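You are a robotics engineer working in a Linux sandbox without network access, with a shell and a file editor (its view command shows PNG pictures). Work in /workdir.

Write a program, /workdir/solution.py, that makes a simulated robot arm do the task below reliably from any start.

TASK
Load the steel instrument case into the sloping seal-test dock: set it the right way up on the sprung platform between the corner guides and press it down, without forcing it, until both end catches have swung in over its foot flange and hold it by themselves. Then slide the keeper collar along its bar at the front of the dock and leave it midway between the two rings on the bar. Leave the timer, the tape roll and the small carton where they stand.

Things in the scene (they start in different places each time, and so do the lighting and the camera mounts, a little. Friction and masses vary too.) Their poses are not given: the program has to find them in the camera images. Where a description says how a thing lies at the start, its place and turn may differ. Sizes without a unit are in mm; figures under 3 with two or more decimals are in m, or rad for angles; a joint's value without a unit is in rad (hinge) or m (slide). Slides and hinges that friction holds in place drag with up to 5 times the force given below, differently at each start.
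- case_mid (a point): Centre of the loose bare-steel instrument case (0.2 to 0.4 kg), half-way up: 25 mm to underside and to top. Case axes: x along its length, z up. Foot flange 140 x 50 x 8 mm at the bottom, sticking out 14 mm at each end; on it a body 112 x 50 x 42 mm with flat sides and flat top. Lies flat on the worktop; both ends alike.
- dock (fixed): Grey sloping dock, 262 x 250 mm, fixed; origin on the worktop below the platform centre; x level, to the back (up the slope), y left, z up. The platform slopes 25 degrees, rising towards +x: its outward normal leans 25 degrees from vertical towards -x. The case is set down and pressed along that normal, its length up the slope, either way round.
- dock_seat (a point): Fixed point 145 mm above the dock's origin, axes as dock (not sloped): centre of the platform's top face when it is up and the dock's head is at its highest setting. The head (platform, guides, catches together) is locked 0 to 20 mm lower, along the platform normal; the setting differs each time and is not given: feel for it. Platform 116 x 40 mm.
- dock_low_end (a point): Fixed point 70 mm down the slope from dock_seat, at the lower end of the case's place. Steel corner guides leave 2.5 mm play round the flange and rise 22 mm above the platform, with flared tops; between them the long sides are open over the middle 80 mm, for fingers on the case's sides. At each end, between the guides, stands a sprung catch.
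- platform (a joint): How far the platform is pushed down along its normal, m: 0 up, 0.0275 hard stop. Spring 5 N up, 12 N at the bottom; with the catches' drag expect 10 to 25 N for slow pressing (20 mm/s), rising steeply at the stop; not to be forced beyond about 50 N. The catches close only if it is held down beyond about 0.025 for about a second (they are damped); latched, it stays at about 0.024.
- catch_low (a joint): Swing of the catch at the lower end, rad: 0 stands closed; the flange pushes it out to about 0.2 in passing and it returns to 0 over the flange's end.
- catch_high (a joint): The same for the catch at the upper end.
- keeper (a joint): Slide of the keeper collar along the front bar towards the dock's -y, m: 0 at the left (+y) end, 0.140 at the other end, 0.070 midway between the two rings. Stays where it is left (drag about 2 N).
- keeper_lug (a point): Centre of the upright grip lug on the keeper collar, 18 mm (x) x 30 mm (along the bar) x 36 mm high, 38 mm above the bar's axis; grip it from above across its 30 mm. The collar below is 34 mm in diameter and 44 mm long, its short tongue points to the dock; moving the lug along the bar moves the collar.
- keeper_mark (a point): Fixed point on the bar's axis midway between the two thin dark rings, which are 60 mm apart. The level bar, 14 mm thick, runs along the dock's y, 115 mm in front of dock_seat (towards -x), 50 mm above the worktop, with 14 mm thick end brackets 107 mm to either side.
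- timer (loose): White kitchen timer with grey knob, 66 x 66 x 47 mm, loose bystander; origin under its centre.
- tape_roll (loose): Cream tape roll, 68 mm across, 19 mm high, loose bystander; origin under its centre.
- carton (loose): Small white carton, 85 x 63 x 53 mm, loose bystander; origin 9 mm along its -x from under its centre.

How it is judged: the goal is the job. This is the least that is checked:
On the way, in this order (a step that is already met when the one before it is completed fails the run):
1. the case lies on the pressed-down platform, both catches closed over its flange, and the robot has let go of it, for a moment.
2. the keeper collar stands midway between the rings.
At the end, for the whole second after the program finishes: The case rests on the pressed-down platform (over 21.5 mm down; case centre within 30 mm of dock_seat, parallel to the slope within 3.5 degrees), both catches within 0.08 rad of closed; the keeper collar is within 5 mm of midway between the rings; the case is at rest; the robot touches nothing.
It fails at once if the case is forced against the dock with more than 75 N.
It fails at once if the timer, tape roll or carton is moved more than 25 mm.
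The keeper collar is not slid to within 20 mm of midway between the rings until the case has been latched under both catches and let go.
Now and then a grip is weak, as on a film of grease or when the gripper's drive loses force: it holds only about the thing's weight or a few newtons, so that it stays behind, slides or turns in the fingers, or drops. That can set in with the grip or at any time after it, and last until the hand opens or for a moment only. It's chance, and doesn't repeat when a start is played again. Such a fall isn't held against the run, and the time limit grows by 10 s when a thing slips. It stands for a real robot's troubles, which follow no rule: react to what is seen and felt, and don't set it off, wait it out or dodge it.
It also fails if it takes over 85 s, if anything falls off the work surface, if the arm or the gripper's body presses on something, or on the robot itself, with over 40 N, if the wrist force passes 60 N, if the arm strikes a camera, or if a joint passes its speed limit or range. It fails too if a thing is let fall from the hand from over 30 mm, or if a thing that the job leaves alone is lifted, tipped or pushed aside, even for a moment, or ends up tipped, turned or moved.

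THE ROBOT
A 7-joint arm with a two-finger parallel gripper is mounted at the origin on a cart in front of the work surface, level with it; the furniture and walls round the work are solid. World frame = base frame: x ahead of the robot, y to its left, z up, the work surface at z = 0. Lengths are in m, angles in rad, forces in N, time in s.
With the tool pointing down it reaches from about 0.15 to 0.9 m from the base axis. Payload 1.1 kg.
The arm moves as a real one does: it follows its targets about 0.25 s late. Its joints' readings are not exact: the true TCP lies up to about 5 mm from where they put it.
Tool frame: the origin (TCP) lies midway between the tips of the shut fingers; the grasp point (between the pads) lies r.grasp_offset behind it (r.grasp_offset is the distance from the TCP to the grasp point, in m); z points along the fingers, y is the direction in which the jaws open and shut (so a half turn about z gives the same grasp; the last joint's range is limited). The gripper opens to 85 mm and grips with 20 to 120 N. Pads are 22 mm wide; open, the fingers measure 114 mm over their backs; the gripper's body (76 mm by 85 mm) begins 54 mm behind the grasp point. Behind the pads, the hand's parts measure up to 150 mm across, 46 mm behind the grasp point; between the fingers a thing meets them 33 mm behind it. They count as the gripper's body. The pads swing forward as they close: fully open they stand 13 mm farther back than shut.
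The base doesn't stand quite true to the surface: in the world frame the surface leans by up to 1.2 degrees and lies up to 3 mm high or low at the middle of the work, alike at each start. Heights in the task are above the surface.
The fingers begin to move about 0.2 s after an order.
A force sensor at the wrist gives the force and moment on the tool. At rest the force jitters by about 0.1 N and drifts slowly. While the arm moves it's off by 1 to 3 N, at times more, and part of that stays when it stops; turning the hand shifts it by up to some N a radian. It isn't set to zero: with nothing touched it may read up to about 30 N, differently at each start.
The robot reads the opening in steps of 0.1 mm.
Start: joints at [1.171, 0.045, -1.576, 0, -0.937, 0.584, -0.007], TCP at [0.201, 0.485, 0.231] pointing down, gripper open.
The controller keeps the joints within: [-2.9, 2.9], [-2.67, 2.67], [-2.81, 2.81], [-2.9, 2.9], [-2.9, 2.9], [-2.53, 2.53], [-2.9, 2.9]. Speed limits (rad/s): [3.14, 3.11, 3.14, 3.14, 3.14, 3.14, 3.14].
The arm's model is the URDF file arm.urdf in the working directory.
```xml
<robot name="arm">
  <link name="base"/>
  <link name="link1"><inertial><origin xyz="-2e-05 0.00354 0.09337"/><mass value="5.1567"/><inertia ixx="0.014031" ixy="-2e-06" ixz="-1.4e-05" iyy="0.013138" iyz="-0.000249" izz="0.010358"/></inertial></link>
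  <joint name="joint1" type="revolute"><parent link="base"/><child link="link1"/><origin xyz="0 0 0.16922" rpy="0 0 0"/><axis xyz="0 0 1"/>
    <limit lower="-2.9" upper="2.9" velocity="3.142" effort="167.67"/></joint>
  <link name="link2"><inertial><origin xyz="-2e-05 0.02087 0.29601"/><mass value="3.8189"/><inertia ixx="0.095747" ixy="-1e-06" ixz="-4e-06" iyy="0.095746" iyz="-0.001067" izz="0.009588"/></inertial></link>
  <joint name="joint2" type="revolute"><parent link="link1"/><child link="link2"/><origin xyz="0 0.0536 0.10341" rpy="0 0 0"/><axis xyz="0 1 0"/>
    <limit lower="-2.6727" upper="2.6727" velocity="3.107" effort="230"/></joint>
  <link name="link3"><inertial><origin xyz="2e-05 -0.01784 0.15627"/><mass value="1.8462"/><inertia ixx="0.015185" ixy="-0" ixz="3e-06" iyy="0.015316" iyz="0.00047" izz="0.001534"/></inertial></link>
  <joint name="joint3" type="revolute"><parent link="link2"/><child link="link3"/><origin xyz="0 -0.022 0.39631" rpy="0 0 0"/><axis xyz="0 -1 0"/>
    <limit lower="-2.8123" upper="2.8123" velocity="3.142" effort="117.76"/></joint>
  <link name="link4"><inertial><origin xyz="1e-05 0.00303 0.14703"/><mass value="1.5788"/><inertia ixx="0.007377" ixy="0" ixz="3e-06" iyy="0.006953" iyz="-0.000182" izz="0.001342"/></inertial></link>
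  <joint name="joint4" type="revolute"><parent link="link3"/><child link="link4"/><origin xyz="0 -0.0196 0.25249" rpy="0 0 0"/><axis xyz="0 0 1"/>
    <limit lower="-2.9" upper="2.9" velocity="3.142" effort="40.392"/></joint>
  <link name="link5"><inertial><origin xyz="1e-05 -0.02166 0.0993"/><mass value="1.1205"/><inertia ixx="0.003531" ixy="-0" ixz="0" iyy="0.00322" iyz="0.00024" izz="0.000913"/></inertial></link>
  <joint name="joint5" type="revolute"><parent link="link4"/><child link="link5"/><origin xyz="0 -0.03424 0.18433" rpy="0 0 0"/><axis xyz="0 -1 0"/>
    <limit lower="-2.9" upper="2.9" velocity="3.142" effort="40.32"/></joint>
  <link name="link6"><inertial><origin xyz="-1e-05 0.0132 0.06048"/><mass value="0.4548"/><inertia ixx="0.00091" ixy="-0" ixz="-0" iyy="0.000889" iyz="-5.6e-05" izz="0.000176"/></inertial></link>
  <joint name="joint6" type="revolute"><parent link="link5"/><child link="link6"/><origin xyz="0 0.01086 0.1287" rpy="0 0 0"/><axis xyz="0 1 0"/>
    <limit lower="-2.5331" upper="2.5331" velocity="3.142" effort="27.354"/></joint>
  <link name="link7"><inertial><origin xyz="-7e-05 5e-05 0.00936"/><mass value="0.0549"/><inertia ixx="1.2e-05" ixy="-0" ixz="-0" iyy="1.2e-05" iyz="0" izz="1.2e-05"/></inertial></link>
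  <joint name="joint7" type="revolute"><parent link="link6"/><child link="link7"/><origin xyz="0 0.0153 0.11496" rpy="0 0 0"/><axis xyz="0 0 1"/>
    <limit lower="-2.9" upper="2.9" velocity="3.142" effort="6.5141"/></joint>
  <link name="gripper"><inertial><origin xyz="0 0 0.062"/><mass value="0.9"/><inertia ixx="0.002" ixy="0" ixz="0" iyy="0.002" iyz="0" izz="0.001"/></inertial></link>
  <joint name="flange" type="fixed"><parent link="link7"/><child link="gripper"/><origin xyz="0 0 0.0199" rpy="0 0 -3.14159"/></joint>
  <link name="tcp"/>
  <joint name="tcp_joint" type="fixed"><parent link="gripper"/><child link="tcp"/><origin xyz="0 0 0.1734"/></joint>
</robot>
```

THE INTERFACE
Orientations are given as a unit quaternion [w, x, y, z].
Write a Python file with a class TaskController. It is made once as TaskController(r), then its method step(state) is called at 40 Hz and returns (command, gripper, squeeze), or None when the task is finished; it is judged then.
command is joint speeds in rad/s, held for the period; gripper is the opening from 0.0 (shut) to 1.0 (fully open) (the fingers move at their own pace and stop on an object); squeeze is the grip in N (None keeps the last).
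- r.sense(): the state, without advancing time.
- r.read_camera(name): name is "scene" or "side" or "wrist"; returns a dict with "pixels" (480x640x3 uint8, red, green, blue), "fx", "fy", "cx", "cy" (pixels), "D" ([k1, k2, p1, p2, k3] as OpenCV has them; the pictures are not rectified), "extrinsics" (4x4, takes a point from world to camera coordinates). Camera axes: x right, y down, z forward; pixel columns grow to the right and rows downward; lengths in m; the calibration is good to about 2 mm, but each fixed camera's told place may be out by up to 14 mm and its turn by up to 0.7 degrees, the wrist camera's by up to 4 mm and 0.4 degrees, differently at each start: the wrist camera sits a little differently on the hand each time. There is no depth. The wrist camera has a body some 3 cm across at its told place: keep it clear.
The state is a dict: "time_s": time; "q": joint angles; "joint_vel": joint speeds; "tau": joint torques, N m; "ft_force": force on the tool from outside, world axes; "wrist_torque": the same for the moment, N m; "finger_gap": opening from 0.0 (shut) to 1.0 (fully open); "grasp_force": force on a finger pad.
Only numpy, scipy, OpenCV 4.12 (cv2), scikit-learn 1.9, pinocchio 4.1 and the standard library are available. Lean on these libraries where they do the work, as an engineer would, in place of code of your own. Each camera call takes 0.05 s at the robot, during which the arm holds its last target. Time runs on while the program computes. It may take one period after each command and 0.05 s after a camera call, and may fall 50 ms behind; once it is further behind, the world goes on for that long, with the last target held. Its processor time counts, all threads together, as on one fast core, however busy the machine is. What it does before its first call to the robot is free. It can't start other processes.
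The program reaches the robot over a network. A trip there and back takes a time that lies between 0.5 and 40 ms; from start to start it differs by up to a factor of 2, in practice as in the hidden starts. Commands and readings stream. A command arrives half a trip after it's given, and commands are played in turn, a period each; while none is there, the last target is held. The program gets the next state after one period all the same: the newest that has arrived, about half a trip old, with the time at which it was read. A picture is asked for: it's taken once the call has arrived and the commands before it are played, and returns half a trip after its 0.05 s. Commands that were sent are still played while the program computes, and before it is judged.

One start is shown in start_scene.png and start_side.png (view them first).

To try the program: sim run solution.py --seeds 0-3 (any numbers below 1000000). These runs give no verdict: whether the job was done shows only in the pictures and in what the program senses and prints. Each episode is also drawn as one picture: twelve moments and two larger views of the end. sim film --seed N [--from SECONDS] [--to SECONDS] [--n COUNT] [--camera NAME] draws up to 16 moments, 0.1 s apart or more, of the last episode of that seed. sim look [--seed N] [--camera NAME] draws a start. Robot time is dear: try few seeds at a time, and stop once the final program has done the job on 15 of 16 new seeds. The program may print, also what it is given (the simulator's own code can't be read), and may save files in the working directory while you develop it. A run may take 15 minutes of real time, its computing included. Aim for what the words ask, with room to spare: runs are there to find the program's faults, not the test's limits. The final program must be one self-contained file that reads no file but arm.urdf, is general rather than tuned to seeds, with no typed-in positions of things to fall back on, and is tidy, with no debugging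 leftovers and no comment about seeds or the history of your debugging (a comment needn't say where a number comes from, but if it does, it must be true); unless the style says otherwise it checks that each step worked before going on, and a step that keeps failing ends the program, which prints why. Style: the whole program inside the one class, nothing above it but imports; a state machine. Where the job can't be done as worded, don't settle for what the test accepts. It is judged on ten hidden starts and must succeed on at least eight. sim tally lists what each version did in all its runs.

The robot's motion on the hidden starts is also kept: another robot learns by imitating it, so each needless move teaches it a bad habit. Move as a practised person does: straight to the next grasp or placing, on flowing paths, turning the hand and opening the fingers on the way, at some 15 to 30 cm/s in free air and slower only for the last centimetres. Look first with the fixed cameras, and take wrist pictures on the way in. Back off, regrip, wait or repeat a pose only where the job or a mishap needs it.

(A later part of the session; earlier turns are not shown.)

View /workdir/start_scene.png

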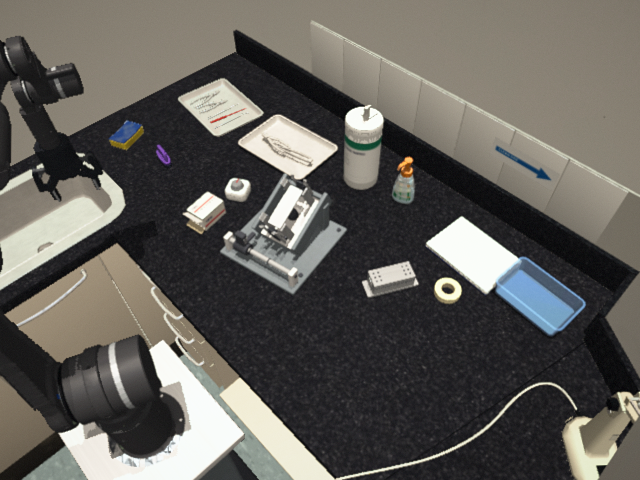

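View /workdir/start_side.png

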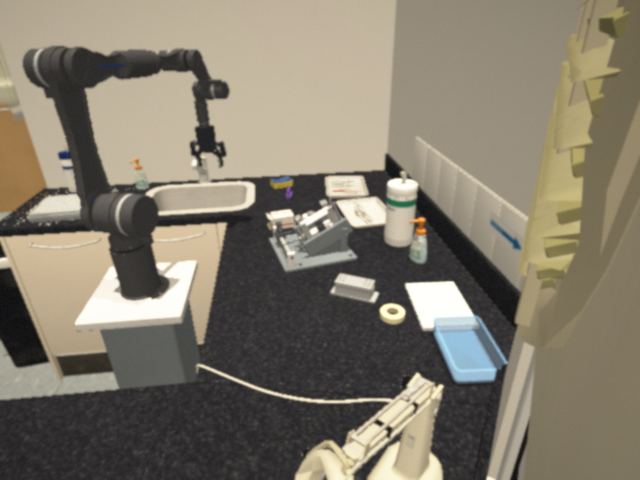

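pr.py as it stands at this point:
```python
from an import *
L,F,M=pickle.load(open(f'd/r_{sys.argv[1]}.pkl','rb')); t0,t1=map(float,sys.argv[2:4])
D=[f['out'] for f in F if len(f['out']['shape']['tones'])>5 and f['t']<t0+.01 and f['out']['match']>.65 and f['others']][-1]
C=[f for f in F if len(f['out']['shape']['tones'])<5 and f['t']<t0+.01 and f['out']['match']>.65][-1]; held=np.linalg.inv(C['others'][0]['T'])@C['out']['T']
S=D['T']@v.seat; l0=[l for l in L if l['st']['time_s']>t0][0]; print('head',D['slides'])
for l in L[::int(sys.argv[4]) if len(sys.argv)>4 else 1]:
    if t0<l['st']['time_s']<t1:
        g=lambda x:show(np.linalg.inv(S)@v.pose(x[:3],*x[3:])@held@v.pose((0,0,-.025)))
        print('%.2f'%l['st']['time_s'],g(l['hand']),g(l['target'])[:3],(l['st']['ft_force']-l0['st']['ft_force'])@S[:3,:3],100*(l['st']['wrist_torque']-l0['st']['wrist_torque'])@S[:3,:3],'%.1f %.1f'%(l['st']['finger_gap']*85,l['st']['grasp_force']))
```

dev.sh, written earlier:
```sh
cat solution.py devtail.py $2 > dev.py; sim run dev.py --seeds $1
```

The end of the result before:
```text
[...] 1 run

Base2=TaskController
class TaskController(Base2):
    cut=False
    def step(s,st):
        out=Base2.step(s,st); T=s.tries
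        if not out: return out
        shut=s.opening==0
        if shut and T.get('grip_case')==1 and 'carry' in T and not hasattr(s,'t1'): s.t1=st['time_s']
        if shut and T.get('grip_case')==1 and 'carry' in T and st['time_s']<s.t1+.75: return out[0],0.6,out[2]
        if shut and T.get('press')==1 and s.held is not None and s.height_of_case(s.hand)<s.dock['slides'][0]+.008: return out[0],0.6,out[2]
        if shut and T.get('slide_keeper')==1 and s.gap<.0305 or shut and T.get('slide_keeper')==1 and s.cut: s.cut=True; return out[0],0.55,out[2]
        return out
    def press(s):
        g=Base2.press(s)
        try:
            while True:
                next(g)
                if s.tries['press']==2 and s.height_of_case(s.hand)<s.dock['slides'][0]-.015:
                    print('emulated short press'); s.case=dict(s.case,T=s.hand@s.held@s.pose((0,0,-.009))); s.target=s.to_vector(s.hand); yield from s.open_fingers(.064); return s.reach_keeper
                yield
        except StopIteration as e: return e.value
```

```bash
cd /workdir && cat > e2.py <<'E'

Base2=TaskController
class TaskController(Base2):
    def press(s):
        g=Base2.press(s)
        try:
            while True:
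                next(g)
                if s.tries['press']==1 and s.head is not None and s.height_of_case(s.hand)<s.head-.012:
                    print('emulated abort at half depth'); return s.abandon_press('emulated',s.find_case)
                yield
        except StopIteration as e:
            if s.tries['press']==2 and e.value==s.reach_keeper:
                print('emulated doubt about the latch'); s.stop=None; return s.find_case
            return e.value
E
bash dev.sh 107-107 e2.py
```

```text
seed 107: ran (33.58 s)
  peaks (forces smoothed over 0.04 s; joint_speed as a share of its limit): {'wrist_N': 34.69, 'joint_speed': 0.3}
  printed:
    head -17.1 keeper 59.2 dock [ 0.565 -0.046  0.003 -0.199  0.012  0.014]
    emulated abort at half depth
     10.0 s  emulated
    head -17.2 keeper 59.6 dock [ 0.564 -0.046  0.002 -0.2    0.005  0.02 ]
    emulated doubt about the latch
    head -19.9 keeper 59.7 dock [ 0.564 -0.046  0.002 -0.2    0.003  0.02 ]
     21.0 s  the case slides up between the fingers
    head -19.9 keeper 59.8 dock [ 0.564 -0.046  0.002 -0.2    0.003  0.02 ]
     32.2 s  done: case latched, keeper seen -0.3 mm off
    log 145346
seed 107 drawn, picture: /workdir/pics/film_39_107.png
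1 run
```

```bash
cd /workdir && python pr.py 145346 18.9 21.2 3; python an.py 145346 f | grep -E "^(1[6-9]|2[0-7])\." | cut -c1-170;  python pr.py 145346 23.0 28 6
```

```text
head [-0.   0.1]
18.95 [  2.2   3.9 -85.5   0.    0.4   0.2] [ -0.4   1.9 -99.1] [-0.4  0.1  0.3] [0.2 0.6 0.1] 70.0 0.0
19.02 [  1.3   3.6 -90.7  -0.    0.5   0.2] [ -0.4   1.9 -99.1] [-0.6  0.1  0. ] [-0.9  2.1 -0.2] 70.0 0.0
19.10 [  0.7   3.3 -94.2  -0.1   0.5   0.2] [ -0.4   1.9 -99.1] [-0.4  0.   0.2] [-0.3  0.  -0.7] 70.0 0.0
19.18 [  0.6   3.1 -96.1  -0.1   0.5   0.2] [ -0.4   1.9 -99.1] [-0.8 -0.3 -0.2] [0.1 0.1 0.6] 66.5 0.0
19.25 [  0.8   2.9 -97.1  -0.1   0.5   0.2] [ -0.4   1.9 -99.1] [-0.5 -0.2  0.2] [ 0.5  0.6 -0.3] 55.8 0.0
19.32 [  0.8   2.7 -97.4  -0.1   0.5   0.2] [ -0.4   1.9 -99.1] [-1.5  0.5  7.1] [-4.3 17.6 -0.2] 49.0 74.8
19.54 [  0.8   2.6 -97.7  -0.1   0.5   0.1] [   1.7    0.8 -100.6] [-2.1  1.   7.1] [ 2.9 27.4 -1.6] 49.0 75.2
19.62 [  1.    2.6 -98.   -0.1   0.4   0.1] [   1.7    0.8 -102.1] [-1.8  1.7  2.3] [15.3 18.3  3. ] 49.5 21.2
19.69 [  1.7   2.4 -98.7  -0.2   0.3   0.1] [   1.7    0.8 -102.5] [-1.6  2.6  2.2] [30.1 14.3  1. ] 49.5 19.7
19.77 [  2.3   1.9 -99.6  -0.2   0.2   0.1] [   1.7    0.8 -102.9] [-1.2  2.5  2.4] [29.8 10.5 -0.2] 49.5 19.6
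19.84 [   2.6    1.6 -100.6   -0.2    0.1    0. ] [   1.7    0.8 -103.3] [-1.   2.3  2.2] [28.3  5.4 -0.2] 49.5 19.6
19.92 [   2.7    1.4 -101.3   -0.2    0.1    0. ] [   1.7    0.8 -103.6] [-0.7  2.   2.3] [27.   4.7 -0.5] 49.5 19.6
19.99 [   2.8    1.3 -101.9   -0.2    0.1   -0. ] [   1.7    0.8 -104. ] [-0.7  2.1  2.2] [25.9  4.8 -0.5] 49.5 19.6
20.07 [   2.8    1.2 -102.4   -0.2    0.1   -0. ] [   1.7    0.8 -104.4] [-0.9  2.3  2.2] [27.9  4.9 -0.2] 49.5 19.6
20.14 [   2.8    1.1 -102.8   -0.2    0.1   -0. ] [   1.7    0.8 -104.8] [-1.   2.2  2.3] [27.6  4.7  0.3] 49.5 19.6
20.22 [   2.8    1.  -103.2   -0.2    0.1   -0. ] [   1.7    0.8 -105.1] [-0.7  2.2  2.4] [27.3  3.5  0.8] 49.5 19.6
20.29 [   2.8    0.9 -103.6   -0.2    0.1   -0. ] [   1.7    0.8 -105.5] [-0.8  2.2  2.4] [26.   2.   0.3] 49.5 19.6
20.37 [   2.8    0.9 -103.9   -0.2    0.1   -0. ] [   1.7    0.8 -105.9] [-0.6  2.2  2.4] [26.9  2.2  0.5] 49.5 19.6
20.44 [   2.8    0.8 -104.3   -0.2    0.1   -0. ] [   1.7    0.8 -106.3] [-0.4  2.2  2.3] [27.   1.2 -0.5] 49.5 19.6
20.52 [   2.8    0.8 -104.8   -0.2    0.1   -0. ] [   1.7    0.8 -106.6] [-0.6  2.1  2.4] [26.7  0.7 -0.7] 49.5 19.6
20.59 [   2.8    0.8 -105.1   -0.2    0.1   -0. ] [   1.7    0.8 -107. ] [-0.6  2.   2.3] [25.3  0.4  0.3] 49.5 19.6
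20.67 [   2.7    0.8 -105.5   -0.2    0.1   -0. ] [   1.7    0.8 -107.4] [-0.6  2.   2.1] [24.8 -0.6  0.7] 49.5 19.6
20.74 [   2.7    0.8 -105.9   -0.2    0.1   -0. ] [   1.7    0.8 -107.8] [-0.6  2.   2.3] [25.6  0.1  0.2] 49.5 19.6
20.82 [   2.7    0.9 -106.2   -0.2    0.1   -0. ] [   1.7    0.8 -108.1] [-0.6  1.8  2.2] [24.3 -0.7 -0.1] 49.5 19.6
20.89 [   2.6    0.8 -106.7   -0.2    0.1   -0. ] [   1.7    0.8 -108.5] [-0.6  2.2  2.5] [23.8 -0.3 -0.3] 49.5 19.6
20.97 [   2.6    0.8 -107.    -0.2    0.1   -0. ] [   1.7    0.8 -108.9] [-0.5  2.   2.4] [23.9  0.7 -0.3] 49.5 19.6
21.11 [   2.5    0.8 -107.8   -0.2    0.1   -0. ] [   2.6    0.8 -107.3] [-0.5  1.9  2.3] [24.1 -0.2 -0.9] 49.5 19.6
21.18 [   2.5    0.8 -108.1   -0.2    0.1   -0. ] [   2.6    0.8 -107.3] [-0.5  1.9  2.3] [24.5 -0.7 -0.7] 49.5 19.6
18.1 dock [564.4 -45.5   2.3 -11.5   0.2   1.1] [-19.9  59.7] m0.92 s0.8 cpu4 
18.1 case [572.3 -48.9 129.3 168.   24.6  -1.3]  m1.00 s12.0 cpu8 inhand [  0.3   0.5 -41.1 180.   -0.4  -0.1] indock [ -0.4   0.8 -19.6 180.   -0.1  -0. ]
18.1 case [534.5 -40.4  92.6 170.1 -49.   -2. ]  m0.92 s5.5 cpu3 inhand [ -50.3    0.6  -57.9 -179.5  -74.1   -0.6] indock [ -50.9    0.8  -36.7 -179.5  -73.8   -0.6]
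18.1 case [503.  -34.   96.  -12.2 -24.8   1.5]  m1.00 s6.0 cpu8 inhand [-78.1   0.7 -41.2  -0.2   0.2   0.2] indock [-78.7   0.9 -20.1  -0.1  -0.1   0.2]
18.1 case [483.9 -31.5 150.3 -10.3  48.8   1.5]  m0.94 s5.6 cpu3 inhand [-72.4   0.5  16.1  -0.2  73.8  -0.3] indock [-73.4   0.7  37.2  -0.2  73.5  -0.3]
18.1 case [641.7 -63.5 160.7 167.8  23.6  -2.2]  m0.84 s6.0 cpu7 inhand [ 77.8   0.7 -42.6 179.8  -1.5  -0.9] indock [ 77.1   0.9 -20.7 179.8  -1.2  -0.9]
18.1 case [633.8 -63.9 142.7 167.9  -1.7   2.8]  m0.47 s6.0 cpu4 inhand [ 63.3  -1.7 -55.6 179.3 -26.7   4.2] indock [ 62.7  -1.4 -33.9 179.3 -26.4   4.2]
18.1 case [572.3 -48.9 129.3 -12.  -24.6   1.3]  m1.00 s12.0 cpu7 inhand [  0.3   0.5 -41.1  -0.    0.4   0.1] indock [ -0.4   0.8 -19.6  -0.    0.1   0.1]
18.1 case [556.5 -46.1 148.2 -11.3   4.5   1.6]  m0.72 s6.8 cpu4 inhand [ -6.3   0.5 -17.2   0.1  29.5   0.5] indock [-7.1  0.8  4.3  0.1 29.3  0.5]
18.2 dock [564.4 -45.5   2.2 -11.5   0.2   1.2] [-19.9  59.7] m0.97 s0.8 cpu8 
18.2 case [572.3 -48.9 129.3 -12.  -24.6   1.3]  m1.00 s12.0 cpu3 inhand [  0.3   0.4 -41.5  -0.    0.4   0. ] indock [ -0.3   0.8 -19.6  -0.    0.1   0. ]
19.4 case [572.  -48.1 129.3 -11.9 -24.6   1.4]  m0.93 s6.0 cpu7 inhand [-1.5 -0.6 11.6  0.2  0.1  0.1] indock [ -0.8   1.5 -19.4   0.1   0.2   0.2]
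19.4 dock [564.3 -45.7   1.9 -11.4   0.2   1.1] [-19.9  59.7] m0.90 s0.0 cpu7 
19.4 case [572.  -48.1 129.3 -11.8 -24.6   1.4]  m0.93 s6.0 cpu8 inhand [-1.5 -0.6 11.6  0.2  0.2  0.1] indock [ -0.6   1.7 -19.2   0.1   0.3   0.2]
21.0 case [571.2 -49.5 128.4 -12.1 -25.1   1.5]  m0.93 s6.0 cpu8 inhand [-3.6 -0.6 20.8  0.1 -0.   0.2] indock [ -1.4   0.1 -19.8  -0.1  -0.3   0.1]
22.5 dock [564.5 -45.5   2.1 -11.4   0.2   1.1] [-19.9  59.8] m0.94 s0.8 cpu8 
22.5 case [502.  -34.6  95.6 -12.1 -24.8   1.4]  m1.00 s6.0 cpu3 inhand [-82.1  -0.7 -39.8   0.1   0.3   0.2] indock [-79.6   0.1 -19.9  -0.1   0.    0.1]
22.5 case [483.2 -32.  150.2 -10.1  50.5   1.7]  m0.96 s5.8 cpu4 inhand [-76.1  -0.8  17.7   0.4  75.6   0.1] indock [-73.9   0.1  37.6  -0.2  75.4  -0.3]
22.5 case [571.4 -49.5 129.  168.   24.7  -1.3]  m1.00 s12.0 cpu4 inhand [  -3.6   -0.5  -39.7 -179.8   -0.3   -0.2] indock [ -1.1   0.1 -19.4 180.   -0.1  -0.1]
22.5 case [532.  -40.6  90.7 170.  -50.8  -2. ]  m0.94 s5.6 cpu4 inhand [ -56.5   -0.6  -57.3 -179.2  -75.9   -0.7] indock [ -53.9    0.1  -37.2 -179.8  -75.6   -0.3]
22.5 case [571.4 -49.5 129.  -12.  -24.7   1.3]  m1.00 s12.0 cpu4 inhand [ -3.6  -0.5 -39.7   0.2   0.3   0.1] indock [ -1.1   0.1 -19.4  -0.    0.1   0.1]
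22.5 case [554.1 -46.3 151.4 -11.2   8.    1.5]  m0.75 s6.8 cpu7 inhand [-10.   -0.5 -12.    0.3  33.1   0.5] indock [-7.7  0.2  8.3  0.1 32.8  0.4]
22.5 case [640.8 -64.1 163.4 167.8  26.2  -1.9]  m0.69 s6.0 cpu3 inhand [  75.2   -0.1  -38.6 -180.     1.1   -0.6] indock [ 77.7   0.1 -17.9 179.8   1.3  -0.5]
22.5 case [631.4 -62.4 140.2 168.4  -5.4  -0.3]  m0.42 s6.1 cpu7 inhand [  56.7   -0.8  -55.6 -180.   -30.5    0.8] indock [ 59.3  -0.5 -35.  179.7 -30.2   0.9]
22.6 dock [564.5 -45.5   2.2 -11.4   0.2   1.2] [-19.9  59.8] m0.98 s0.8 cpu3 
22.6 case [571.4 -49.4 129.  -12.  -24.7   1.3]  m1.00 s12.0 cpu7 inhand [ -3.6  -0.5 -40.1   0.2   0.3   0.2] indock [ -1.1   0.1 -19.4  -0.    0.1   0.1]
23.8 case [571.2 -49.  128.8 -11.9 -24.7   1.3]  m0.96 s6.0 cpu8 inhand [-1.3 -0.7 11.4  0.1  0.1 -0. ] indock [ -1.5   0.5 -19.6   0.1   0.1   0.1]
23.8 dock [564.4 -45.7   1.9 -11.5   0.1   1.1] [-19.9  59.8] m0.92 s0.0 cpu3 
23.8 case [571.2 -49.  128.8 -11.9 -24.6   1.4]  m0.96 s6.0 cpu7 inhand [-1.3 -0.7 11.5  0.1  0.2  0. ] indock [ -1.3   0.6 -19.4   0.1   0.2   0.2]
head [-0.   0.1]
23.12 [  0.6   2.3 -56.4   0.3  -0.    0.3] [ -5.    0.4 -88.7] [ 0.2 -0.2 -1. ] [-0.3 -7.2 -1.6] 70.0 0.0
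23.27 [ -3.1   1.4 -74.8   0.2   0.3   0.3] [ -5.    0.4 -96.4] [ 0.7  0.2 -1.2] [-0.6 -2.4 -0.2] 70.0 0.0
23.43 [ -4.5   0.9 -87.8   0.2   0.4   0.3] [ -5.    0.4 -97.6] [ 0.9 -0.3 -1.7] [-0.3 -2.9 -0.9] 70.0 0.0
23.57 [ -4.5   0.9 -94.2   0.2   0.4   0.3] [ -5.    0.4 -97.6] [ 0.5  0.1 -1.1] [-1.4 -2.2  0.6] 70.0 0.0
23.73 [ -4.    0.9 -96.    0.2   0.3   0.3] [ -5.    0.4 -97.6] [ 0.6 -0.  -1. ] [-1.2 -2.4 -0.6] 52.1 0.0
24.02 [ -4.    0.9 -96.3   0.2   0.4   0.3] [ -2.4   0.  -99.7] [-0.8  0.1  5.7] [-15.4  17.6   0.6] 49.0 74.4
24.17 [ -3.9   0.9 -97.1   0.    0.3   0.3] [  -2.4    0.  -100.7] [-2.1  0.8  6.1] [ 1.  44.4  2.8] 49.0 74.4
24.32 [ -3.6   0.6 -98.8  -0.1   0.3   0.2] [  -2.4    0.  -101.4] [-2.5  1.4  6.2] [15.3 52.6  0.4] 49.0 74.6
24.47 [ -3.6   0.6 -99.3  -0.1   0.3   0.2] [  -2.4    0.  -101.3] [-4.   2.1 21. ] [29.3 83.8  4.7] 49.0 76.0
24.62 [ -3.6   0.5 -99.3  -0.1   0.3   0.2] [  -2.4    0.  -100.9] [-5.4  2.2 27.4] [ 33.2 107.4   5.9] 49.0 76.7
24.77 [ -3.6   0.5 -99.3  -0.1   0.3   0.2] [  -2.5    0.  -100.3] [-5.4  2.3 27.4] [ 34.9 107.7   7. ] 49.0 76.7
24.92 [ -3.6   0.5 -99.3  -0.1   0.3   0.2] [ -2.6   0.  -99.7] [-5.5  2.3 27.4] [ 36.1 107.5   6.7] 49.0 76.7
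25.07 [ -3.6   0.5 -99.3  -0.1   0.3   0.2] [ -2.7   0.  -99.1] [-5.3  2.3 27.3] [ 35.7 107.    7.2] 49.0 76.7
25.22 [ -3.6   0.6 -99.3  -0.1   0.3   0.2] [ -2.8   0.  -98.5] [-5.4  2.4 27.4] [ 36.5 107.9   7.1] 49.0 76.7
25.37 [ -3.6   0.5 -99.3  -0.1   0.3   0.2] [ -2.9   0.  -97.9] [-5.4  2.4 27.3] [ 35.7 108.5   7.4] 49.0 76.7
25.52 [ -3.5   0.5 -99.3  -0.1   0.3   0.2] [ -3.    0.  -97.7] [-4.4  1.9 16.4] [28.2 90.   4.6] 49.0 76.2
25.67 [ -3.5   0.5 -99.2  -0.1   0.3   0.2] [ -3.    0.  -99.7] [-3.3  1.3 10.2] [14.9 72.4  1.3] 49.0 75.5
25.82 [ -3.4   0.4 -99.2  -0.1   0.3   0.2] [  -3.     0.  -100.6] [-2.9  1.7  9.6] [28.8 63.6  0.1] 49.0 75.4
25.97 [ -3.4   0.5 -99.2  -0.1   0.3   0.2] [  -3.     0.  -101.1] [-2.9  1.8  9.6] [28.  63.3  1.4] 49.0 75.4
26.12 [ -3.4   0.5 -99.2  -0.1   0.3   0.2] [  -3.     0.  -101.5] [-3.7  1.2 10.4] [17.2 77.   0.6] 49.0 75.4
26.27 [ -3.4   0.4 -99.3  -0.1   0.3   0.2] [  -3.     0.  -101.7] [-4.6  1.6 19. ] [26.8 97.  -1.6] 49.0 75.8
26.42 [ -3.4   0.4 -99.3  -0.1   0.3   0.2] [  -3.     0.  -101.1] [-4.8  1.5 22.9] [ 25.5 100.2  -0.5] 49.0 76.2
26.57 [ -3.3   0.4 -99.3  -0.1   0.3   0.2] [  -3.1    0.  -100.8] [-4.7  1.6 22.7] [ 25.  100.2   0.2] 49.0 76.2
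26.72 [ -3.4   0.4 -99.3  -0.1   0.3   0.2] [  -3.2    0.  -100.5] [-4.7  1.5 22.7] [25.2 99.7 -1.3] 49.0 76.2
26.87 [ -3.3   0.4 -99.3  -0.1   0.3   0.2] [  -3.2    0.  -100.2] [-4.7  1.5 22.9] [24.6 99.8 -0.8] 49.0 76.2
27.02 [ -3.4   0.4 -99.3  -0.1   0.3   0.2] [ -3.3   0.  -99.9] [-4.8  1.6 22.7] [ 24.6 100.7  -0.5] 49.0 76.2
27.17 [ -3.3   0.4 -99.3  -0.1   0.3   0.2] [ -3.3   0.  -99.5] [-4.8  1.5 22.9] [ 24.9 100.1  -0.9] 49.0 76.2
27.32 [ -3.3   0.4 -99.3  -0.1   0.3   0.2] [ -3.4   0.  -99.2] [-4.8  1.5 22.9] [24.9 99.3 -1.1] 49.0 76.2
27.47 [ -3.4   0.4 -99.3  -0.1   0.3   0.2] [ -3.4   0.  -98.3] [-4.8  1.5 22.9] [ 22.9 100.2  -0.9] 49.0 76.2
27.62 [ -3.3   0.4 -99.2  -0.1   0.3   0.2] [ -3.4   0.  -98.3] [-4.6  1.6 17.4] [27.9 95.7 -0.5] 49.0 76.2
27.77 [ -3.9  -0.2 -99.9  -0.1   0.2   0.2] [ -3.4   0.  -95.7] [ 0.4  0.1 -0.9] [-0.8 -3.2 -1.3] 63.9 0.0
27.92 [ -3.1  -0.6 -98.9  -0.1   0.1   0.1] [ -3.4   0.  -78.6] [ 0.2 -0.1 -1.2] [-0.4 -2.7 -1. ] 64.0 0.0
```

```bash
cd /workdir && sed -n 174,240p solution.py; sim run solution.py --seeds 200-205
```

```text
        return mishap or self.press

    def press(self):
        """Feed the case between the guides, feel for the platform, and hold that on its stop.

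        A case that comes leaning from hook_case is levelled once the platform is down.
        """
        axes = (self.dock["T"] @ self.seat)[:3, :3]
        height = self.height_of_case(self.pose(self.target[:3], *self.target[3:]))
        across, zero, self.gripped, self.speed = np.zeros(2), self.free_force.copy(), self.held, 0.0
        from_above, aimed, checked, levelling = self.head is None, False, False, False
        push, on_stop, resisted = 21.0, 0.0, 0.0
        for _ in range(round(15.0 / self.DT)):
            force, actual = (self.force - zero) @ axes, self.height_of_case(self.hand)
            if actual > self.GUIDE_HEIGHT and np.linalg.norm(force) < 5:
                zero += 0.2 * (self.force - zero)
            if from_above and not aimed and actual < self.GUIDE_HEIGHT + 0.007:
                aimed, across = True, (self.target[:3] - self.hand[:3, 3]) @ axes[:, :2]
                self.look_at_held()
            head = self.feel_platform(force, actual, from_above)
            to_go = actual - (head - self.PLATFORM_TRAVEL)
            under_catches, overdue = to_go < 0.008, to_go < -0.006

            if self.check_hold():
                return self.find_case
            if overdue or to_go < 0.021 and not checked and abs(force[0]) < 5:
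                checked = True
                if self.look_at_held(with_dock=False) and self.slip()[0] > 0.004:
                    return self.abandon_press("the case slides up between the fingers", self.find_case)
            if overdue:
                if head < self.LOWEST_HEAD:
                    return self.abandon_press("no stop felt", self.find_case)
                self.head = head + to_go
            stuck = not (self.lean or under_catches) and to_go < 0.026 and abs(force[0]) > 9 and force[2] > 17
            resisted = resisted + self.DT if stuck else 0.0
            if resisted > 0.12:
                self.stuck_end = -np.sign(force[0])
                return self.report("a catch does not give way", self.hook_case)
            if np.linalg.norm(force) > (50 if under_catches or stuck else 32):
                return self.abandon_press("the case jams on the way in", self.recoil)

            if not under_catches and to_go < 0.016:
                push = np.clip(force[2] + 5, push, 27.0)
            levelling = levelling or bool(self.lean) and (to_go < 0.0015 or under_catches and force[2] > push)
            self.lean -= levelling * np.clip(self.lean, -0.25 * self.DT, 0.25 * self.DT)
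            on_stop = on_stop + self.DT if under_catches and not self.lean and force[2] > push - 3 else 0.0
            if on_stop > 1.2:
                break
            if height > head - self.PLATFORM_TRAVEL - 0.0005 and not (levelling or on_stop):
                rate = np.clip(0.003 * (30 - force[2]), 0.002, 0.04 if height > head - 0.012 else 0.02)
            else:
                rate = np.clip(0.0004 * ((16.0 if self.lean else push) - force[2]), -0.01, 0.005)
            # The arm trails its target, so the harder the case pushes back, the less the target may run ahead.
            height = max(height, actual) if stuck else height - rate * self.DT
            if under_catches and force[2] > push + 2:
                height = max(height, actual - 0.002)
            elif not under_catches and force[2] + abs(force[0]) > 15:
                height = max(height, actual - 0.004)
            across += self.give_way(force[:2])
            self.target = self.to_vector(self.over_seat(height, across))
            yield
        else:
            return self.abandon_press("the platform does not reach its stop", self.recoil)
        self.stop = actual
        self.dock = dict(self.dock, slides=np.array([actual + self.PLATFORM_TRAVEL, self.dock["slides"][1]]))
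        self.case = dict(self.case, T=self.hand @ self.held @ self.pose((0, 0, 0.0035)))
        self.target = self.to_vector(self.over_seat(actual + 0.001, across))
seed 200: ran (18.32 s)
  peaks (forces smoothed over 0.04 s; joint_speed as a share of its limit): {'wrist_N': 27.35, 'joint_speed': 0.38}
  printed:
     16.9 s  done: case latched, keeper seen -0.9 mm off
seed 201: ran (17.32 s)
  peaks (forces smoothed over 0.04 s; joint_speed as a share of its limit): {'wrist_N': 26.97, 'joint_speed': 0.45}
  printed:
     15.9 s  done: case latched, keeper seen -0.3 mm off
seed 202: ran (17.66 s)
  peaks (forces smoothed over 0.04 s; joint_speed as a share of its limit): {'wrist_N': 25.19, 'joint_speed': 0.26}
  printed:
     16.3 s  done: case latched, keeper seen -0.9 mm off
seed 203: ran (16.77 s)
  peaks (forces smoothed over 0.04 s; joint_speed as a share of its limit): {'wrist_N': 25.0, 'joint_speed': 0.23}
  printed:
     15.4 s  done: case latched, keeper seen +0.9 mm off
seed 204: ran (24.64 s)
  peaks (forces smoothed over 0.04 s; joint_speed as a share of its limit): {'wrist_N': 31.47, 'joint_speed': 0.24}
  printed:
      9.7 s  the case jams on the way in
     12.7 s  a catch does not give way
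     23.3 s  done: case latched, keeper seen +0.0 mm off
seed 205: ran (17.86 s)
  peaks (forces smoothed over 0.04 s; joint_speed as a share of its limit): {'wrist_N': 26.22, 'joint_speed': 0.23}
  printed:
     16.5 s  done: case latched, keeper seen -0.9 mm off
seed 200 drawn, picture: /workdir/pics/film_45_200.png
seed 201 drawn, picture: /workdir/pics/film_45_201.png
seed 202 drawn, picture: /workdir/pics/film_45_202.png
seed 203 drawn, picture: /workdir/pics/film_45_203.png
seed 204 drawn, picture: /workdir/pics/film_45_204.png
seed 205 drawn, picture: /workdir/pics/film_45_205.png
6 run
```

View /workdir/pics/film_45_204.png

```bash
cd /workdir && bash dev.sh 204-204 | tee o.txt; n=$(grep -o 'log [0-9]*' o.txt | cut -d' ' -f2); python pr.py $n 8.6 13.2 2
```

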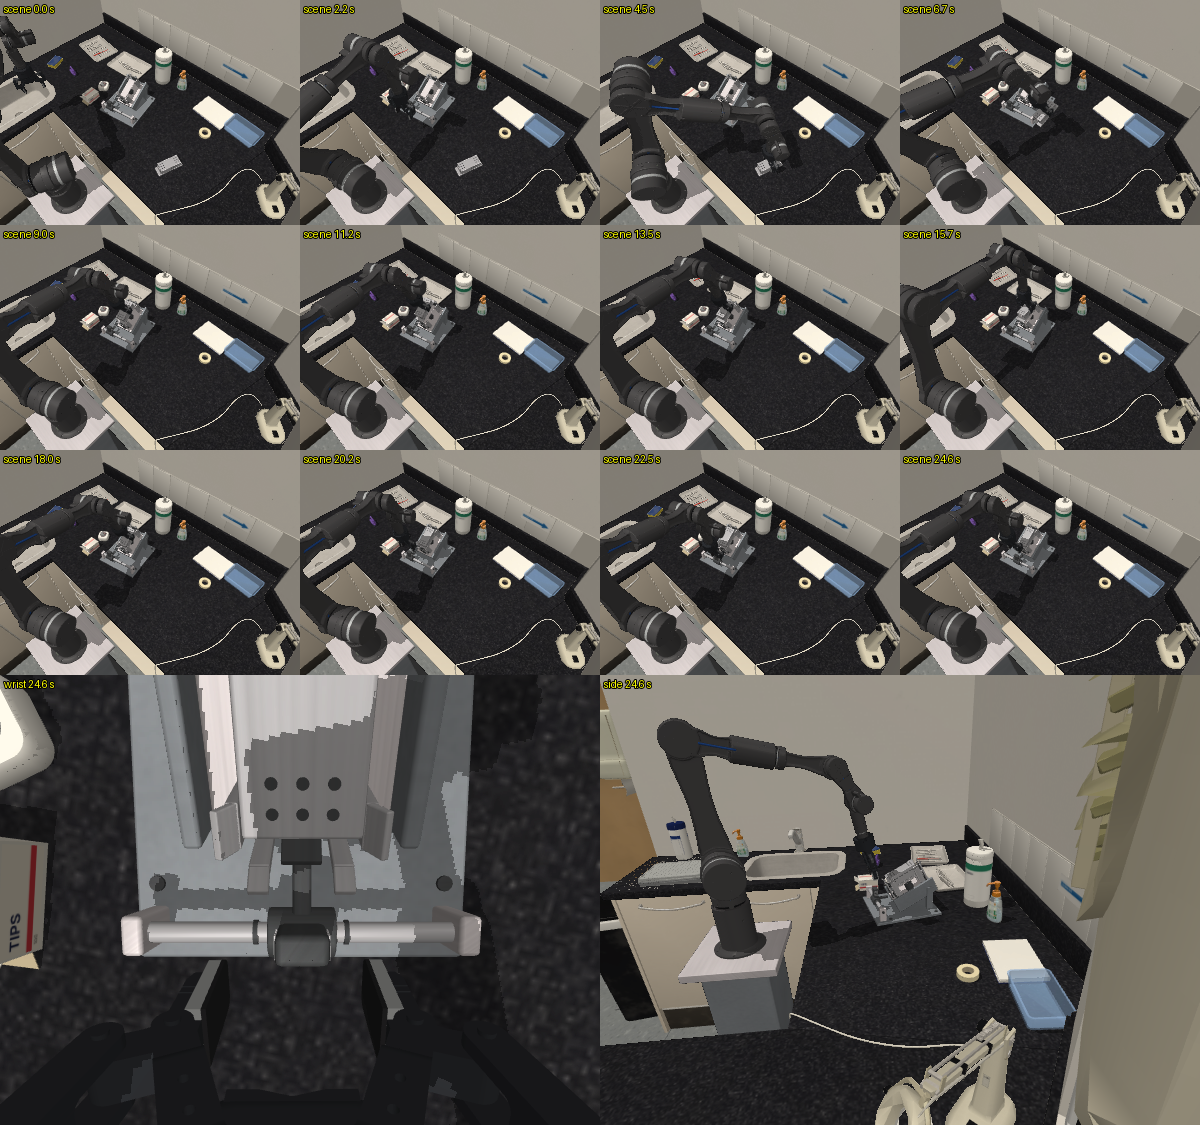

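```text
seed 204: ran (24.64 s)
  peaks (forces smoothed over 0.04 s; joint_speed as a share of its limit): {'wrist_N': 31.47, 'joint_speed': 0.24}
  printed:
    head -5.7 keeper 52.7 dock [0.596 0.21  0.006 0.195 0.002 0.018]
    log 159091
      9.7 s  the case jams on the way in
    head -5.6 keeper 52.7 dock [0.596 0.21  0.006 0.196 0.002 0.02 ]
     12.7 s  a catch does not give way
    head -5.6 keeper 52.7 dock [0.596 0.21  0.006 0.196 0.002 0.02 ]
     23.3 s  done: case latched, keeper seen +0.0 mm off
seed 204 drawn, picture: /workdir/pics/film_46_204.png
1 run
head [-0.   0.1]
8.62 [-0.6  0.2 14.5 -0.  -0.2 -0. ] [-3.1  0.1  3. ] [0. 0. 0.] [0. 0. 0.] 48.9 74.8
8.67 [-1.1  0.3 12.7 -0.  -0.2 -0. ] [-3.1  0.1  1. ] [-0.4  0.1  0.1] [ 0.1 -0.5 -0.1] 48.9 74.8
8.72 [-1.4  0.4 10.8 -0.  -0.1 -0. ] [-3.1  0.1 -1. ] [-0.4 -0.3  0.2] [ 0.6 -0.6 -0.3] 48.9 74.8
8.77 [-1.7  0.6  8.8  0.  -0.1 -0. ] [-3.1  0.1 -3. ] [-0.2 -0.6  0.4] [ 0.2 -1.2  0.4] 48.9 74.8
8.82 [-1.8  0.7  6.8  0.  -0.1  0. ] [-3.1  0.1 -5. ] [-0.2 -0.2  0.6] [ 1.5 -1.7  1.6] 48.9 74.8
8.87 [-2.   0.9  4.8  0.1 -0.1  0. ] [-3.1  0.1 -7. ] [-0.1  0.   0.5] [ 1.  -0.6 -0.4] 48.9 74.8
8.92 [-2.1  1.   2.8  0.1 -0.1  0. ] [-3.1  0.1 -9. ] [-0.4 -0.2  0.4] [ 0.8 -0.6  1. ] 48.9 74.8
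8.97 [-2.2  1.2  0.8  0.1 -0.1  0. ] [ -3.1   0.1 -11. ] [ 0.3 -0.1  0.4] [-0.5 -2.6 -0.2] 48.9 74.8
9.02 [-2.3  1.3 -1.2  0.1 -0.1  0. ] [ -3.1   0.1 -13. ] [-0.  -0.2  0.3] [ 0.7 -0.8 -0.3] 48.9 74.8
9.07 [-2.   1.4 -3.2  0.1 -0.1  0.1] [ -3.1   0.1 -15. ] [ 0.8 -0.2  1.2] [  1.6 -13.7  -0.1] 48.9 74.8
9.12 [-1.6  1.3 -5.   0.1 -0.2  0.1] [ -3.1   0.1 -17. ] [0.1 0.2 5.5] [-0.3 18.5 -1.2] 48.9 75.3
9.17 [-1.5  1.2 -6.8  0.1 -0.2  0.1] [ -3.1   0.1 -18. ] [0.8 0.7 5.7] [10.1 12.5 -4.4] 48.9 75.3
9.22 [-1.5  1.1 -8.7  0.1 -0.2  0.1] [ -3.1   0.1 -19. ] [0.3 1.1 7.7] [12.8 14.2 -4.2] 48.9 75.5
9.27 [ -1.6   1.  -10.5   0.   -0.2   0.1] [ -3.1   0.1 -20. ] [0.3 1.  8.7] [14.  20.3 -4.7] 48.9 75.6
9.32 [ -1.6   0.9 -12.3   0.   -0.1   0.1] [ -3.1   0.1 -21.1] [0.2 1.3 9.8] [14.5 25.8 -5.7] 48.9 75.7
9.43 [ -2.9   0.5 -15.6   0.    0.1   0. ] [ -3.1   0.1 -19.6] [-4.   0.  19.6] [ 4.8 58.2 -6.6] 48.9 76.8
9.48 [ -3.    0.5 -16.4   0.    0.1   0. ] [ -3.1   0.1 -20.4] [-5.6 -0.1 25.9] [ 0.2 61.2 -7.7] 48.9 77.6
9.53 [ -3.1   0.5 -16.9   0.    0.1   0. ] [ -3.2   0.1 -20.9] [-7.  -0.5 29.3] [-15.9  67.3  -8. ] 48.9 78.0
9.58 [ -3.1   0.5 -17.    0.    0.1   0. ] [ -3.3   0.1 -21. ] [-7.8  0.1 30.2] [-0.7 86.2 -4.8] 48.9 78.1
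9.63 [ -3.1   0.5 -17.1   0.    0.1   0. ] [ -3.4   0.1 -21.1] [-8.6  0.3 30.9] [ 5.2 95.5 -0.8] 48.9 78.2
9.68 [ -3.    0.5 -17.1  -0.    0.1   0. ] [ -3.    0.5 -16.7] [-9.3  0.7 31.6] [ 11.9 104.4   0.9] 48.9 78.3
9.73 [ -3.1   0.5 -17.3  -0.    0.1   0. ] [ -3.    0.5 -14.5] [-9.5  0.8 33.2] [ 14.8 104.2   0.2] 48.9 78.4
9.78 [ -3.1   0.5 -17.4  -0.    0.1   0. ] [ -3.1   0.5 -10.6] [-9.   0.9 32.1] [16.1 98.  -0.7] 48.9 78.5
9.83 [ -3.1   0.5 -17.4  -0.    0.1   0. ] [-3.1  0.5 -5.8] [-8.8  0.9 31.4] [15.  95.4 -0.5] 48.9 78.5
9.88 [ -3.1   0.5 -17.4  -0.    0.1   0. ] [-3.2  0.5 -1.8] [-8.7  0.9 30.4] [15.4 94.7 -0.7] 48.9 78.5
9.93 [ -3.    0.5 -17.1  -0.    0.    0. ] [-3.2  0.5  1.6] [-6.1  1.3 13.7] [20.9 85.   0.9] 48.9 76.7
9.98 [ -2.9   0.4 -15.9  -0.    0.    0. ] [-3.2  0.5  4.4] [-3.5  2.1  8.6] [26.2 64.9 -1.7] 48.9 76.1
10.03 [ -2.7   0.1 -13.6  -0.   -0.   -0. ] [-3.3  0.5  6.4] [-1.1  0.8  5.5] [10.6 49.2 -3.7] 48.9 75.8
10.08 [ -2.6  -0.1 -10.7  -0.1  -0.   -0. ] [-3.3  0.5  7.6] [-0.9  0.8  5. ] [18.1 32.5 -4.2] 48.9 75.6
10.13 [-2.6 -0.4 -7.3 -0.1 -0.  -0. ] [-3.3  0.5  8.3] [-0.3  0.9  4.9] [19.5 18.  -3.1] 48.9 75.5
10.26 [-2.9 -1.3  0.5 -0.1  0.  -0.1] [-3.3  0.5 10.5] [0.1 0.7 0.4] [ 1.5 -4.6  0.3] 48.9 75.0
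10.31 [-2.9 -1.4  2.7 -0.1 -0.  -0.1] [-3.3  0.5 14.4] [0.2 0.  0.5] [-0.  -7.9  0.4] 48.9 75.0
10.36 [-3.  -1.2  4.4 -0.  -0.  -0.1] [-3.4  0.6 20.1] [0.4 0.1 0.1] [  0.7 -16.5   1.3] 48.9 75.0
10.41 [-3.2 -1.1  5.9 -0.   0.  -0.1] [-3.5  0.6 27.6] [0.4 0.2 0.6] [ 2.1 -7.8  0.3] 48.9 75.0
10.46 [-4.2 -1.1  7.8 -0.   0.1 -0.1] [-3.6  0.6 35.4] [-0.3  0.1 -0.4] [ 1.3 -0.7 -0.4] 48.9 75.0
10.51 [-4.9 -1.1 10.4  0.   0.2 -0.1] [-3.7  0.6 42.6] [-0.3  0.1 -0.9] [-0.6 -2.4  0.6] 48.9 75.0
10.56 [-5.5 -0.9 14.2  0.   0.3 -0.1] [-2.7  0.4 48.5] [ 0.   0.4 -0.9] [ 0.9  0.1 -0.2] 48.9 75.0
10.68 [-4.7 -0.1 27.7  0.   0.2 -0.1] [ 0.1 -0.3 45.2] [0.4 0.6 0.7] [1.1 0.  0.9] 48.9 75.0
10.79 [-1.6  0.4 40.2  0.  -0.2  0. ] [ 0.1 -0.3 39.9] [-0.5 -0.6  0.5] [ 1.6 -2.1 -0.6] 48.9 75.0
10.84 [-0.5  0.4 43.4  0.1 -0.3  0. ] [ 0.1 -0.3 35.3] [-0.4 -0.6  0.7] [-0.1 -2.  -0. ] 48.9 75.0
10.89 [ 0.5  0.5 44.9  0.1 -0.3  0. ] [ 0.1 -0.3 31.4] [-0.6 -0.1  1.2] [ 0.8 -1.2  1.1] 48.9 75.0
10.94 [ 0.8  0.6 45.1  0.1 -0.4  0. ] [ 0.1 -0.3 28.2] [0.  0.2 0.5] [ 1.3 -4.9 -0.1] 48.9 75.0
10.99 [ 0.4  0.6 44.5  0.1 -0.3  0. ] [ 0.1 -0.3 25.8] [-0.1  0.1  0.9] [ 0.3 -2.4 -0.8] 48.9 75.0
11.04 [-0.3  0.6 42.5  0.2 -0.1  0. ] [ 0.1 -0.3 23.8] [-1.   0.1  0.9] [-1.   6.3  0.5] 48.9 75.0
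11.09 [ 0.1  0.9 39.6  0.2 -0.2  0. ] [ 0.1 -0.3 21.8] [-1.   0.1  0.4] [ 0.3 -0.2  1.1] 48.9 75.0
11.14 [ 1.   1.3 36.4  0.2 -0.2  0.1] [ 0.1 -0.3 19.8] [0.1 0.6 0.1] [ 2.5 -2.4 -0.5] 48.9 75.0
11.19 [ 1.6  1.4 33.3  0.2 -0.3  0.1] [ 0.1 -0.3 17.8] [ 0.4 -0.1 -0.1] [ 1.8 -1.6  0.1] 48.9 75.0
11.24 [ 1.9  1.3 30.5  0.2 -0.3  0.1] [ 0.1 -0.3 15.8] [-0.4 -0.3 -0.3] [ 1.7  0.1 -0.3] 48.9 75.0
11.29 [ 2.4  1.1 28.   0.2 -0.3  0.1] [-2.5 -1.5 14.1] [-0.3  0.2  0.2] [ 0.1  0.2 -0. ] 48.9 75.0
11.41 [ 2.5  0.8 22.5  0.1 -0.4  0.1] [-2.5 -1.5 12.1] [-0.1  0.1 -0. ] [ 0.6 -1.9  0.1] 48.9 75.0
11.46 [ 1.9  0.5 20.4  0.1 -0.3  0.1] [-2.5 -1.5 10.1] [-0.2  0.3 -0.2] [ 2.9 -0.5  0.2] 48.9 75.0
11.51 [ 1.2  0.  18.6  0.1 -0.2  0. ] [-2.5 -1.5  8.1] [-0.4 -0.2  0.1] [ 0.5 -0.6 -0.6] 48.9 75.0
11.56 [ 0.5 -0.6 17.   0.1 -0.2  0. ] [-2.5 -1.5  6.1] [-0.1 -0.2  0.1] [-1.   0.2  1.3] 48.9 75.0
11.61 [-0.  -1.  15.3  0.1 -0.1 -0. ] [-2.5 -1.5  4.1] [-0.6  0.   0.5] [-0.3  0.3 -0. ] 48.9 75.0
11.66 [-0.4 -1.1 13.6  0.1 -0.1  0. ] [-2.5 -1.5  2.1] [-0.3 -0.1  0.3] [ 1.  -1.4 -1. ] 48.9 75.0
11.71 [-0.7 -1.2 11.8  0.1 -0.   0. ] [-2.5 -1.5  0.1] [-0.3 -0.3  0.3] [ 0.4 -2.1 -0.6] 48.9 75.0
11.76 [-0.9 -1.3  9.9  0.1 -0.   0. ] [-2.5 -1.5 -1.9] [-0.7  0.2  0. ] [-0.  -0.5  0.5] 48.9 75.0
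11.81 [-1.1 -1.4  7.9  0.1  0.   0. ] [-2.5 -1.5 -3.9] [-0.6  0.3  0.4] [ 1.3 -2.  -0.4] 48.9 75.0
11.86 [-1.3 -1.4  5.9  0.1  0.   0. ] [-2.5 -1.5 -5.9] [-0.2  0.2  0.2] [ 0.5 -1.6  0.3] 48.9 75.0
11.91 [-1.4 -1.4  3.8  0.1  0.   0. ] [-2.5 -1.5 -7.9] [-0.1  0.   0. ] [ 1.1 -2.8  0.4] 48.9 75.0
11.96 [-1.5 -1.4  1.8  0.1  0.   0. ] [-2.5 -1.5 -9.9] [-0.5  0.1  0.1] [-0.3 -1.5  0.8] 48.9 75.0
12.01 [-1.5 -1.4 -0.2  0.1  0.1  0. ] [ -2.5  -1.5 -11.9] [-0.   0.2  0.6] [ 0.5 -1.4  0.3] 48.9 75.0
12.06 [-1.6 -1.4 -2.2  0.1  0.1  0. ] [ -2.5  -1.5 -13.9] [-0.4 -0.   0.4] [ 1.1 -1.8  0.1] 48.9 75.0
12.11 [-1.4 -1.3 -4.2  0.1  0.   0.1] [ -2.5  -1.5 -15.9] [ 0.4 -0.4  1.2] [  0.6 -13.3   0.6] 48.9 74.9
12.16 [-1.1 -1.2 -5.9  0.1  0.   0.1] [ -2.5  -1.5 -17.9] [ 0.9 -0.   5.6] [-8.8  3.6  0.5] 48.9 75.3
12.21 [-1.1 -1.2 -7.7  0.1  0.   0.1] [ -2.5  -1.5 -18.9] [ 0.4 -0.1  7.4] [-11.2  10.3   1.4] 48.9 75.4
12.26 [-1.1 -1.2 -9.6  0.1  0.   0.1] [ -2.5  -1.5 -19.9] [ 0.1 -0.9  8.4] [-20.4  17.4   3.8] 48.9 75.5
12.31 [ -1.1  -1.2 -11.5   0.1   0.    0.1] [ -2.3  -1.4 -21.1] [-0.4 -1.  10.3] [-23.8  26.3   4.2] 48.9 75.7
12.43 [ -3.   -1.3 -15.4   0.1   0.3   0. ] [ -2.3  -1.4 -19.4] [-4.7 -0.1 19.2] [-10.3  60.1  -4.2] 48.9 76.8
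12.48 [ -3.1  -1.3 -16.3   0.1   0.3   0. ] [ -2.4  -1.4 -20.3] [-6.7 -0.5 26.2] [-13.2  73.5 -10.1] 48.9 77.7
12.53 [ -3.1  -1.3 -16.8   0.1   0.3   0. ] [ -2.5  -1.4 -20.8] [-8.7  0.3 29.1] [ 7.  98.5 -9.7] 48.9 78.0
12.58 [ -3.1  -1.3 -16.9   0.    0.3   0. ] [ -2.6  -1.4 -20.9] [-9.6  0.7 29.9] [  9.9 112.1  -8.2] 48.9 78.0
12.63 [ -3.1  -1.3 -17.    0.    0.3   0.1] [ -2.7  -1.4 -17. ] [-10.4   0.5  32. ] [  6.  117.5  -5.1] 48.9 78.3
12.68 [ -3.1  -1.3 -17.2   0.    0.3   0.1] [ -2.8  -1.4 -17. ] [-10.5   0.3  32. ] [  0.1 122.3  -2.2] 48.9 78.5
12.73 [ -3.1  -1.4 -17.3   0.    0.2   0.1] [ -0.1  -0.  -15.9] [-9.7  0.2 22.6] [ -0.4 113.3  -2.3] 48.7 101.2
12.78 [ -3.   -1.4 -17.4   0.    0.2   0.1] [ -0.1  -0.  -13.3] [-8.3  0.2 31.1] [-3.  96.1 -5.5] 48.7 101.8
12.83 [ -3.1  -1.4 -17.4   0.    0.2   0.1] [ -0.1  -0.  -10.4] [-7.9  0.2 30.2] [-3.9 94.  -6.2] 48.7 101.8
12.88 [ -3.   -1.4 -17.4   0.    0.2   0.1] [-0.1 -0.  -7.4] [-8.   0.1 31. ] [-3.2 93.5 -5.3] 48.7 101.8
12.93 [ -3.   -1.3 -17.4   0.    0.2   0.1] [-0.1 -0.  -4.3] [-8.8 -0.5 31.8] [-16.4 103.1  -2.3] 48.7 101.8
12.98 [ -3.1  -1.3 -17.2   0.    0.3   0.1] [-0.1 -0.  -1. ] [-5.3 -1.2 15.6] [-32.2  31.8  -1.7] 48.7 100.7
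13.03 [ -3.1  -1.2 -16.4   0.    0.4   0.1] [-0.2 -0.   2.4] [-3.  -1.3 10.6] [-39.8   9.2  -7.3] 48.7 101.5
13.08 [ -3.1  -1.1 -14.7   0.    0.8   0.1] [-0.3 -0.   4.4] [-2.1 -0.9  7.3] [-33.5 -13.8 -11.3] 48.7 102.0
13.13 [ -3.   -0.9 -12.1   0.1   1.2   0.1] [-0.4 -0.   5.5] [-1.1 -0.5  5.6] [-14.1 -10.   -4.2] 48.7 102.4
13.18 [-2.5 -0.6 -8.7  0.   1.7  0.1] [-0.5 -0.   6.7] [-1.   0.1  4.4] [ -8.  -11.1  -1.4] 48.7 102.5
```

```bash
cd /workdir && python - <<'E'
s=open('solution.py').read()
old='''                aimed, across = True, (self.target[:3] - self.hand[:3, 3]) @ axes[:, :2]
'''
assert old in s
s=s.replace(old,'''                aimed, across = True, np.clip((self.target[:3] - self.hand[:3, 3]) @ axes[:, :2], -0.001, 0.001)
''')
old='''            stuck = not (self.lean or under_catches) and to_go < 0.026 and abs(force[0]) > 9 and force[2] > 17
'''
assert old in s
s=s.replace(old,'''            one_sided = abs(force[0]) > 4.5 and force[2] > max(35 - 2 * abs(force[0]), 17)
            stuck = one_sided and to_go < 0.026 and not (self.lean or under_catches)
''')
open('solution.py','w').write(s)
E
awk 'length>120' solution.py; sim run solution.py --seeds 204-204; sim run solution.py --seeds 300-304
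```

```text
seed 204: ran (22.04 s)
  peaks (forces smoothed over 0.04 s; joint_speed as a share of its limit): {'wrist_N': 25.82, 'joint_speed': 0.24}
  printed:
      9.8 s  a catch does not give way
     20.7 s  done: case latched, keeper seen +0.0 mm off
seed 204 drawn, picture: /workdir/pics/film_47_204.png
1 run
seed 300: ran (17.53 s)
  peaks (forces smoothed over 0.04 s; joint_speed as a share of its limit): {'wrist_N': 27.71, 'joint_speed': 0.33}
  printed:
     16.1 s  done: case latched, keeper seen -1.2 mm off
seed 301: ran (22.32 s)
  peaks (forces smoothed over 0.04 s; joint_speed as a share of its limit): {'wrist_N': 26.64, 'joint_speed': 0.25}
  printed:
      9.6 s  a catch does not give way
     20.9 s  done: case latched, keeper seen -0.9 mm off
seed 302: ran (18.48 s)
  peaks (forces smoothed over 0.04 s; joint_speed as a share of its limit): {'wrist_N': 28.3, 'joint_speed': 0.24}
  printed:
     17.1 s  done: case latched, keeper seen -0.9 mm off
seed 303: ran (21.05 s)
  peaks (forces smoothed over 0.04 s; joint_speed as a share of its limit): {'wrist_N': 24.35, 'joint_speed': 0.61}
  printed:
      8.9 s  a catch does not give way
     19.7 s  done: case latched, keeper seen -0.3 mm off
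seed 304: ran (17.77 s)
  peaks (forces smoothed over 0.04 s; joint_speed as a share of its limit): {'wrist_N': 24.92, 'joint_speed': 0.38}
  printed:
     16.4 s  done: case latched, keeper seen -0.6 mm off
seed 300 drawn, picture: /workdir/pics/film_52_300.png
seed 301 drawn, picture: /workdir/pics/film_52_301.png
seed 302 drawn, picture: /workdir/pics/film_52_302.png
seed 303 drawn, picture: /workdir/pics/film_52_303.png
seed 304 drawn, picture: /workdir/pics/film_52_304.png
5 run
```

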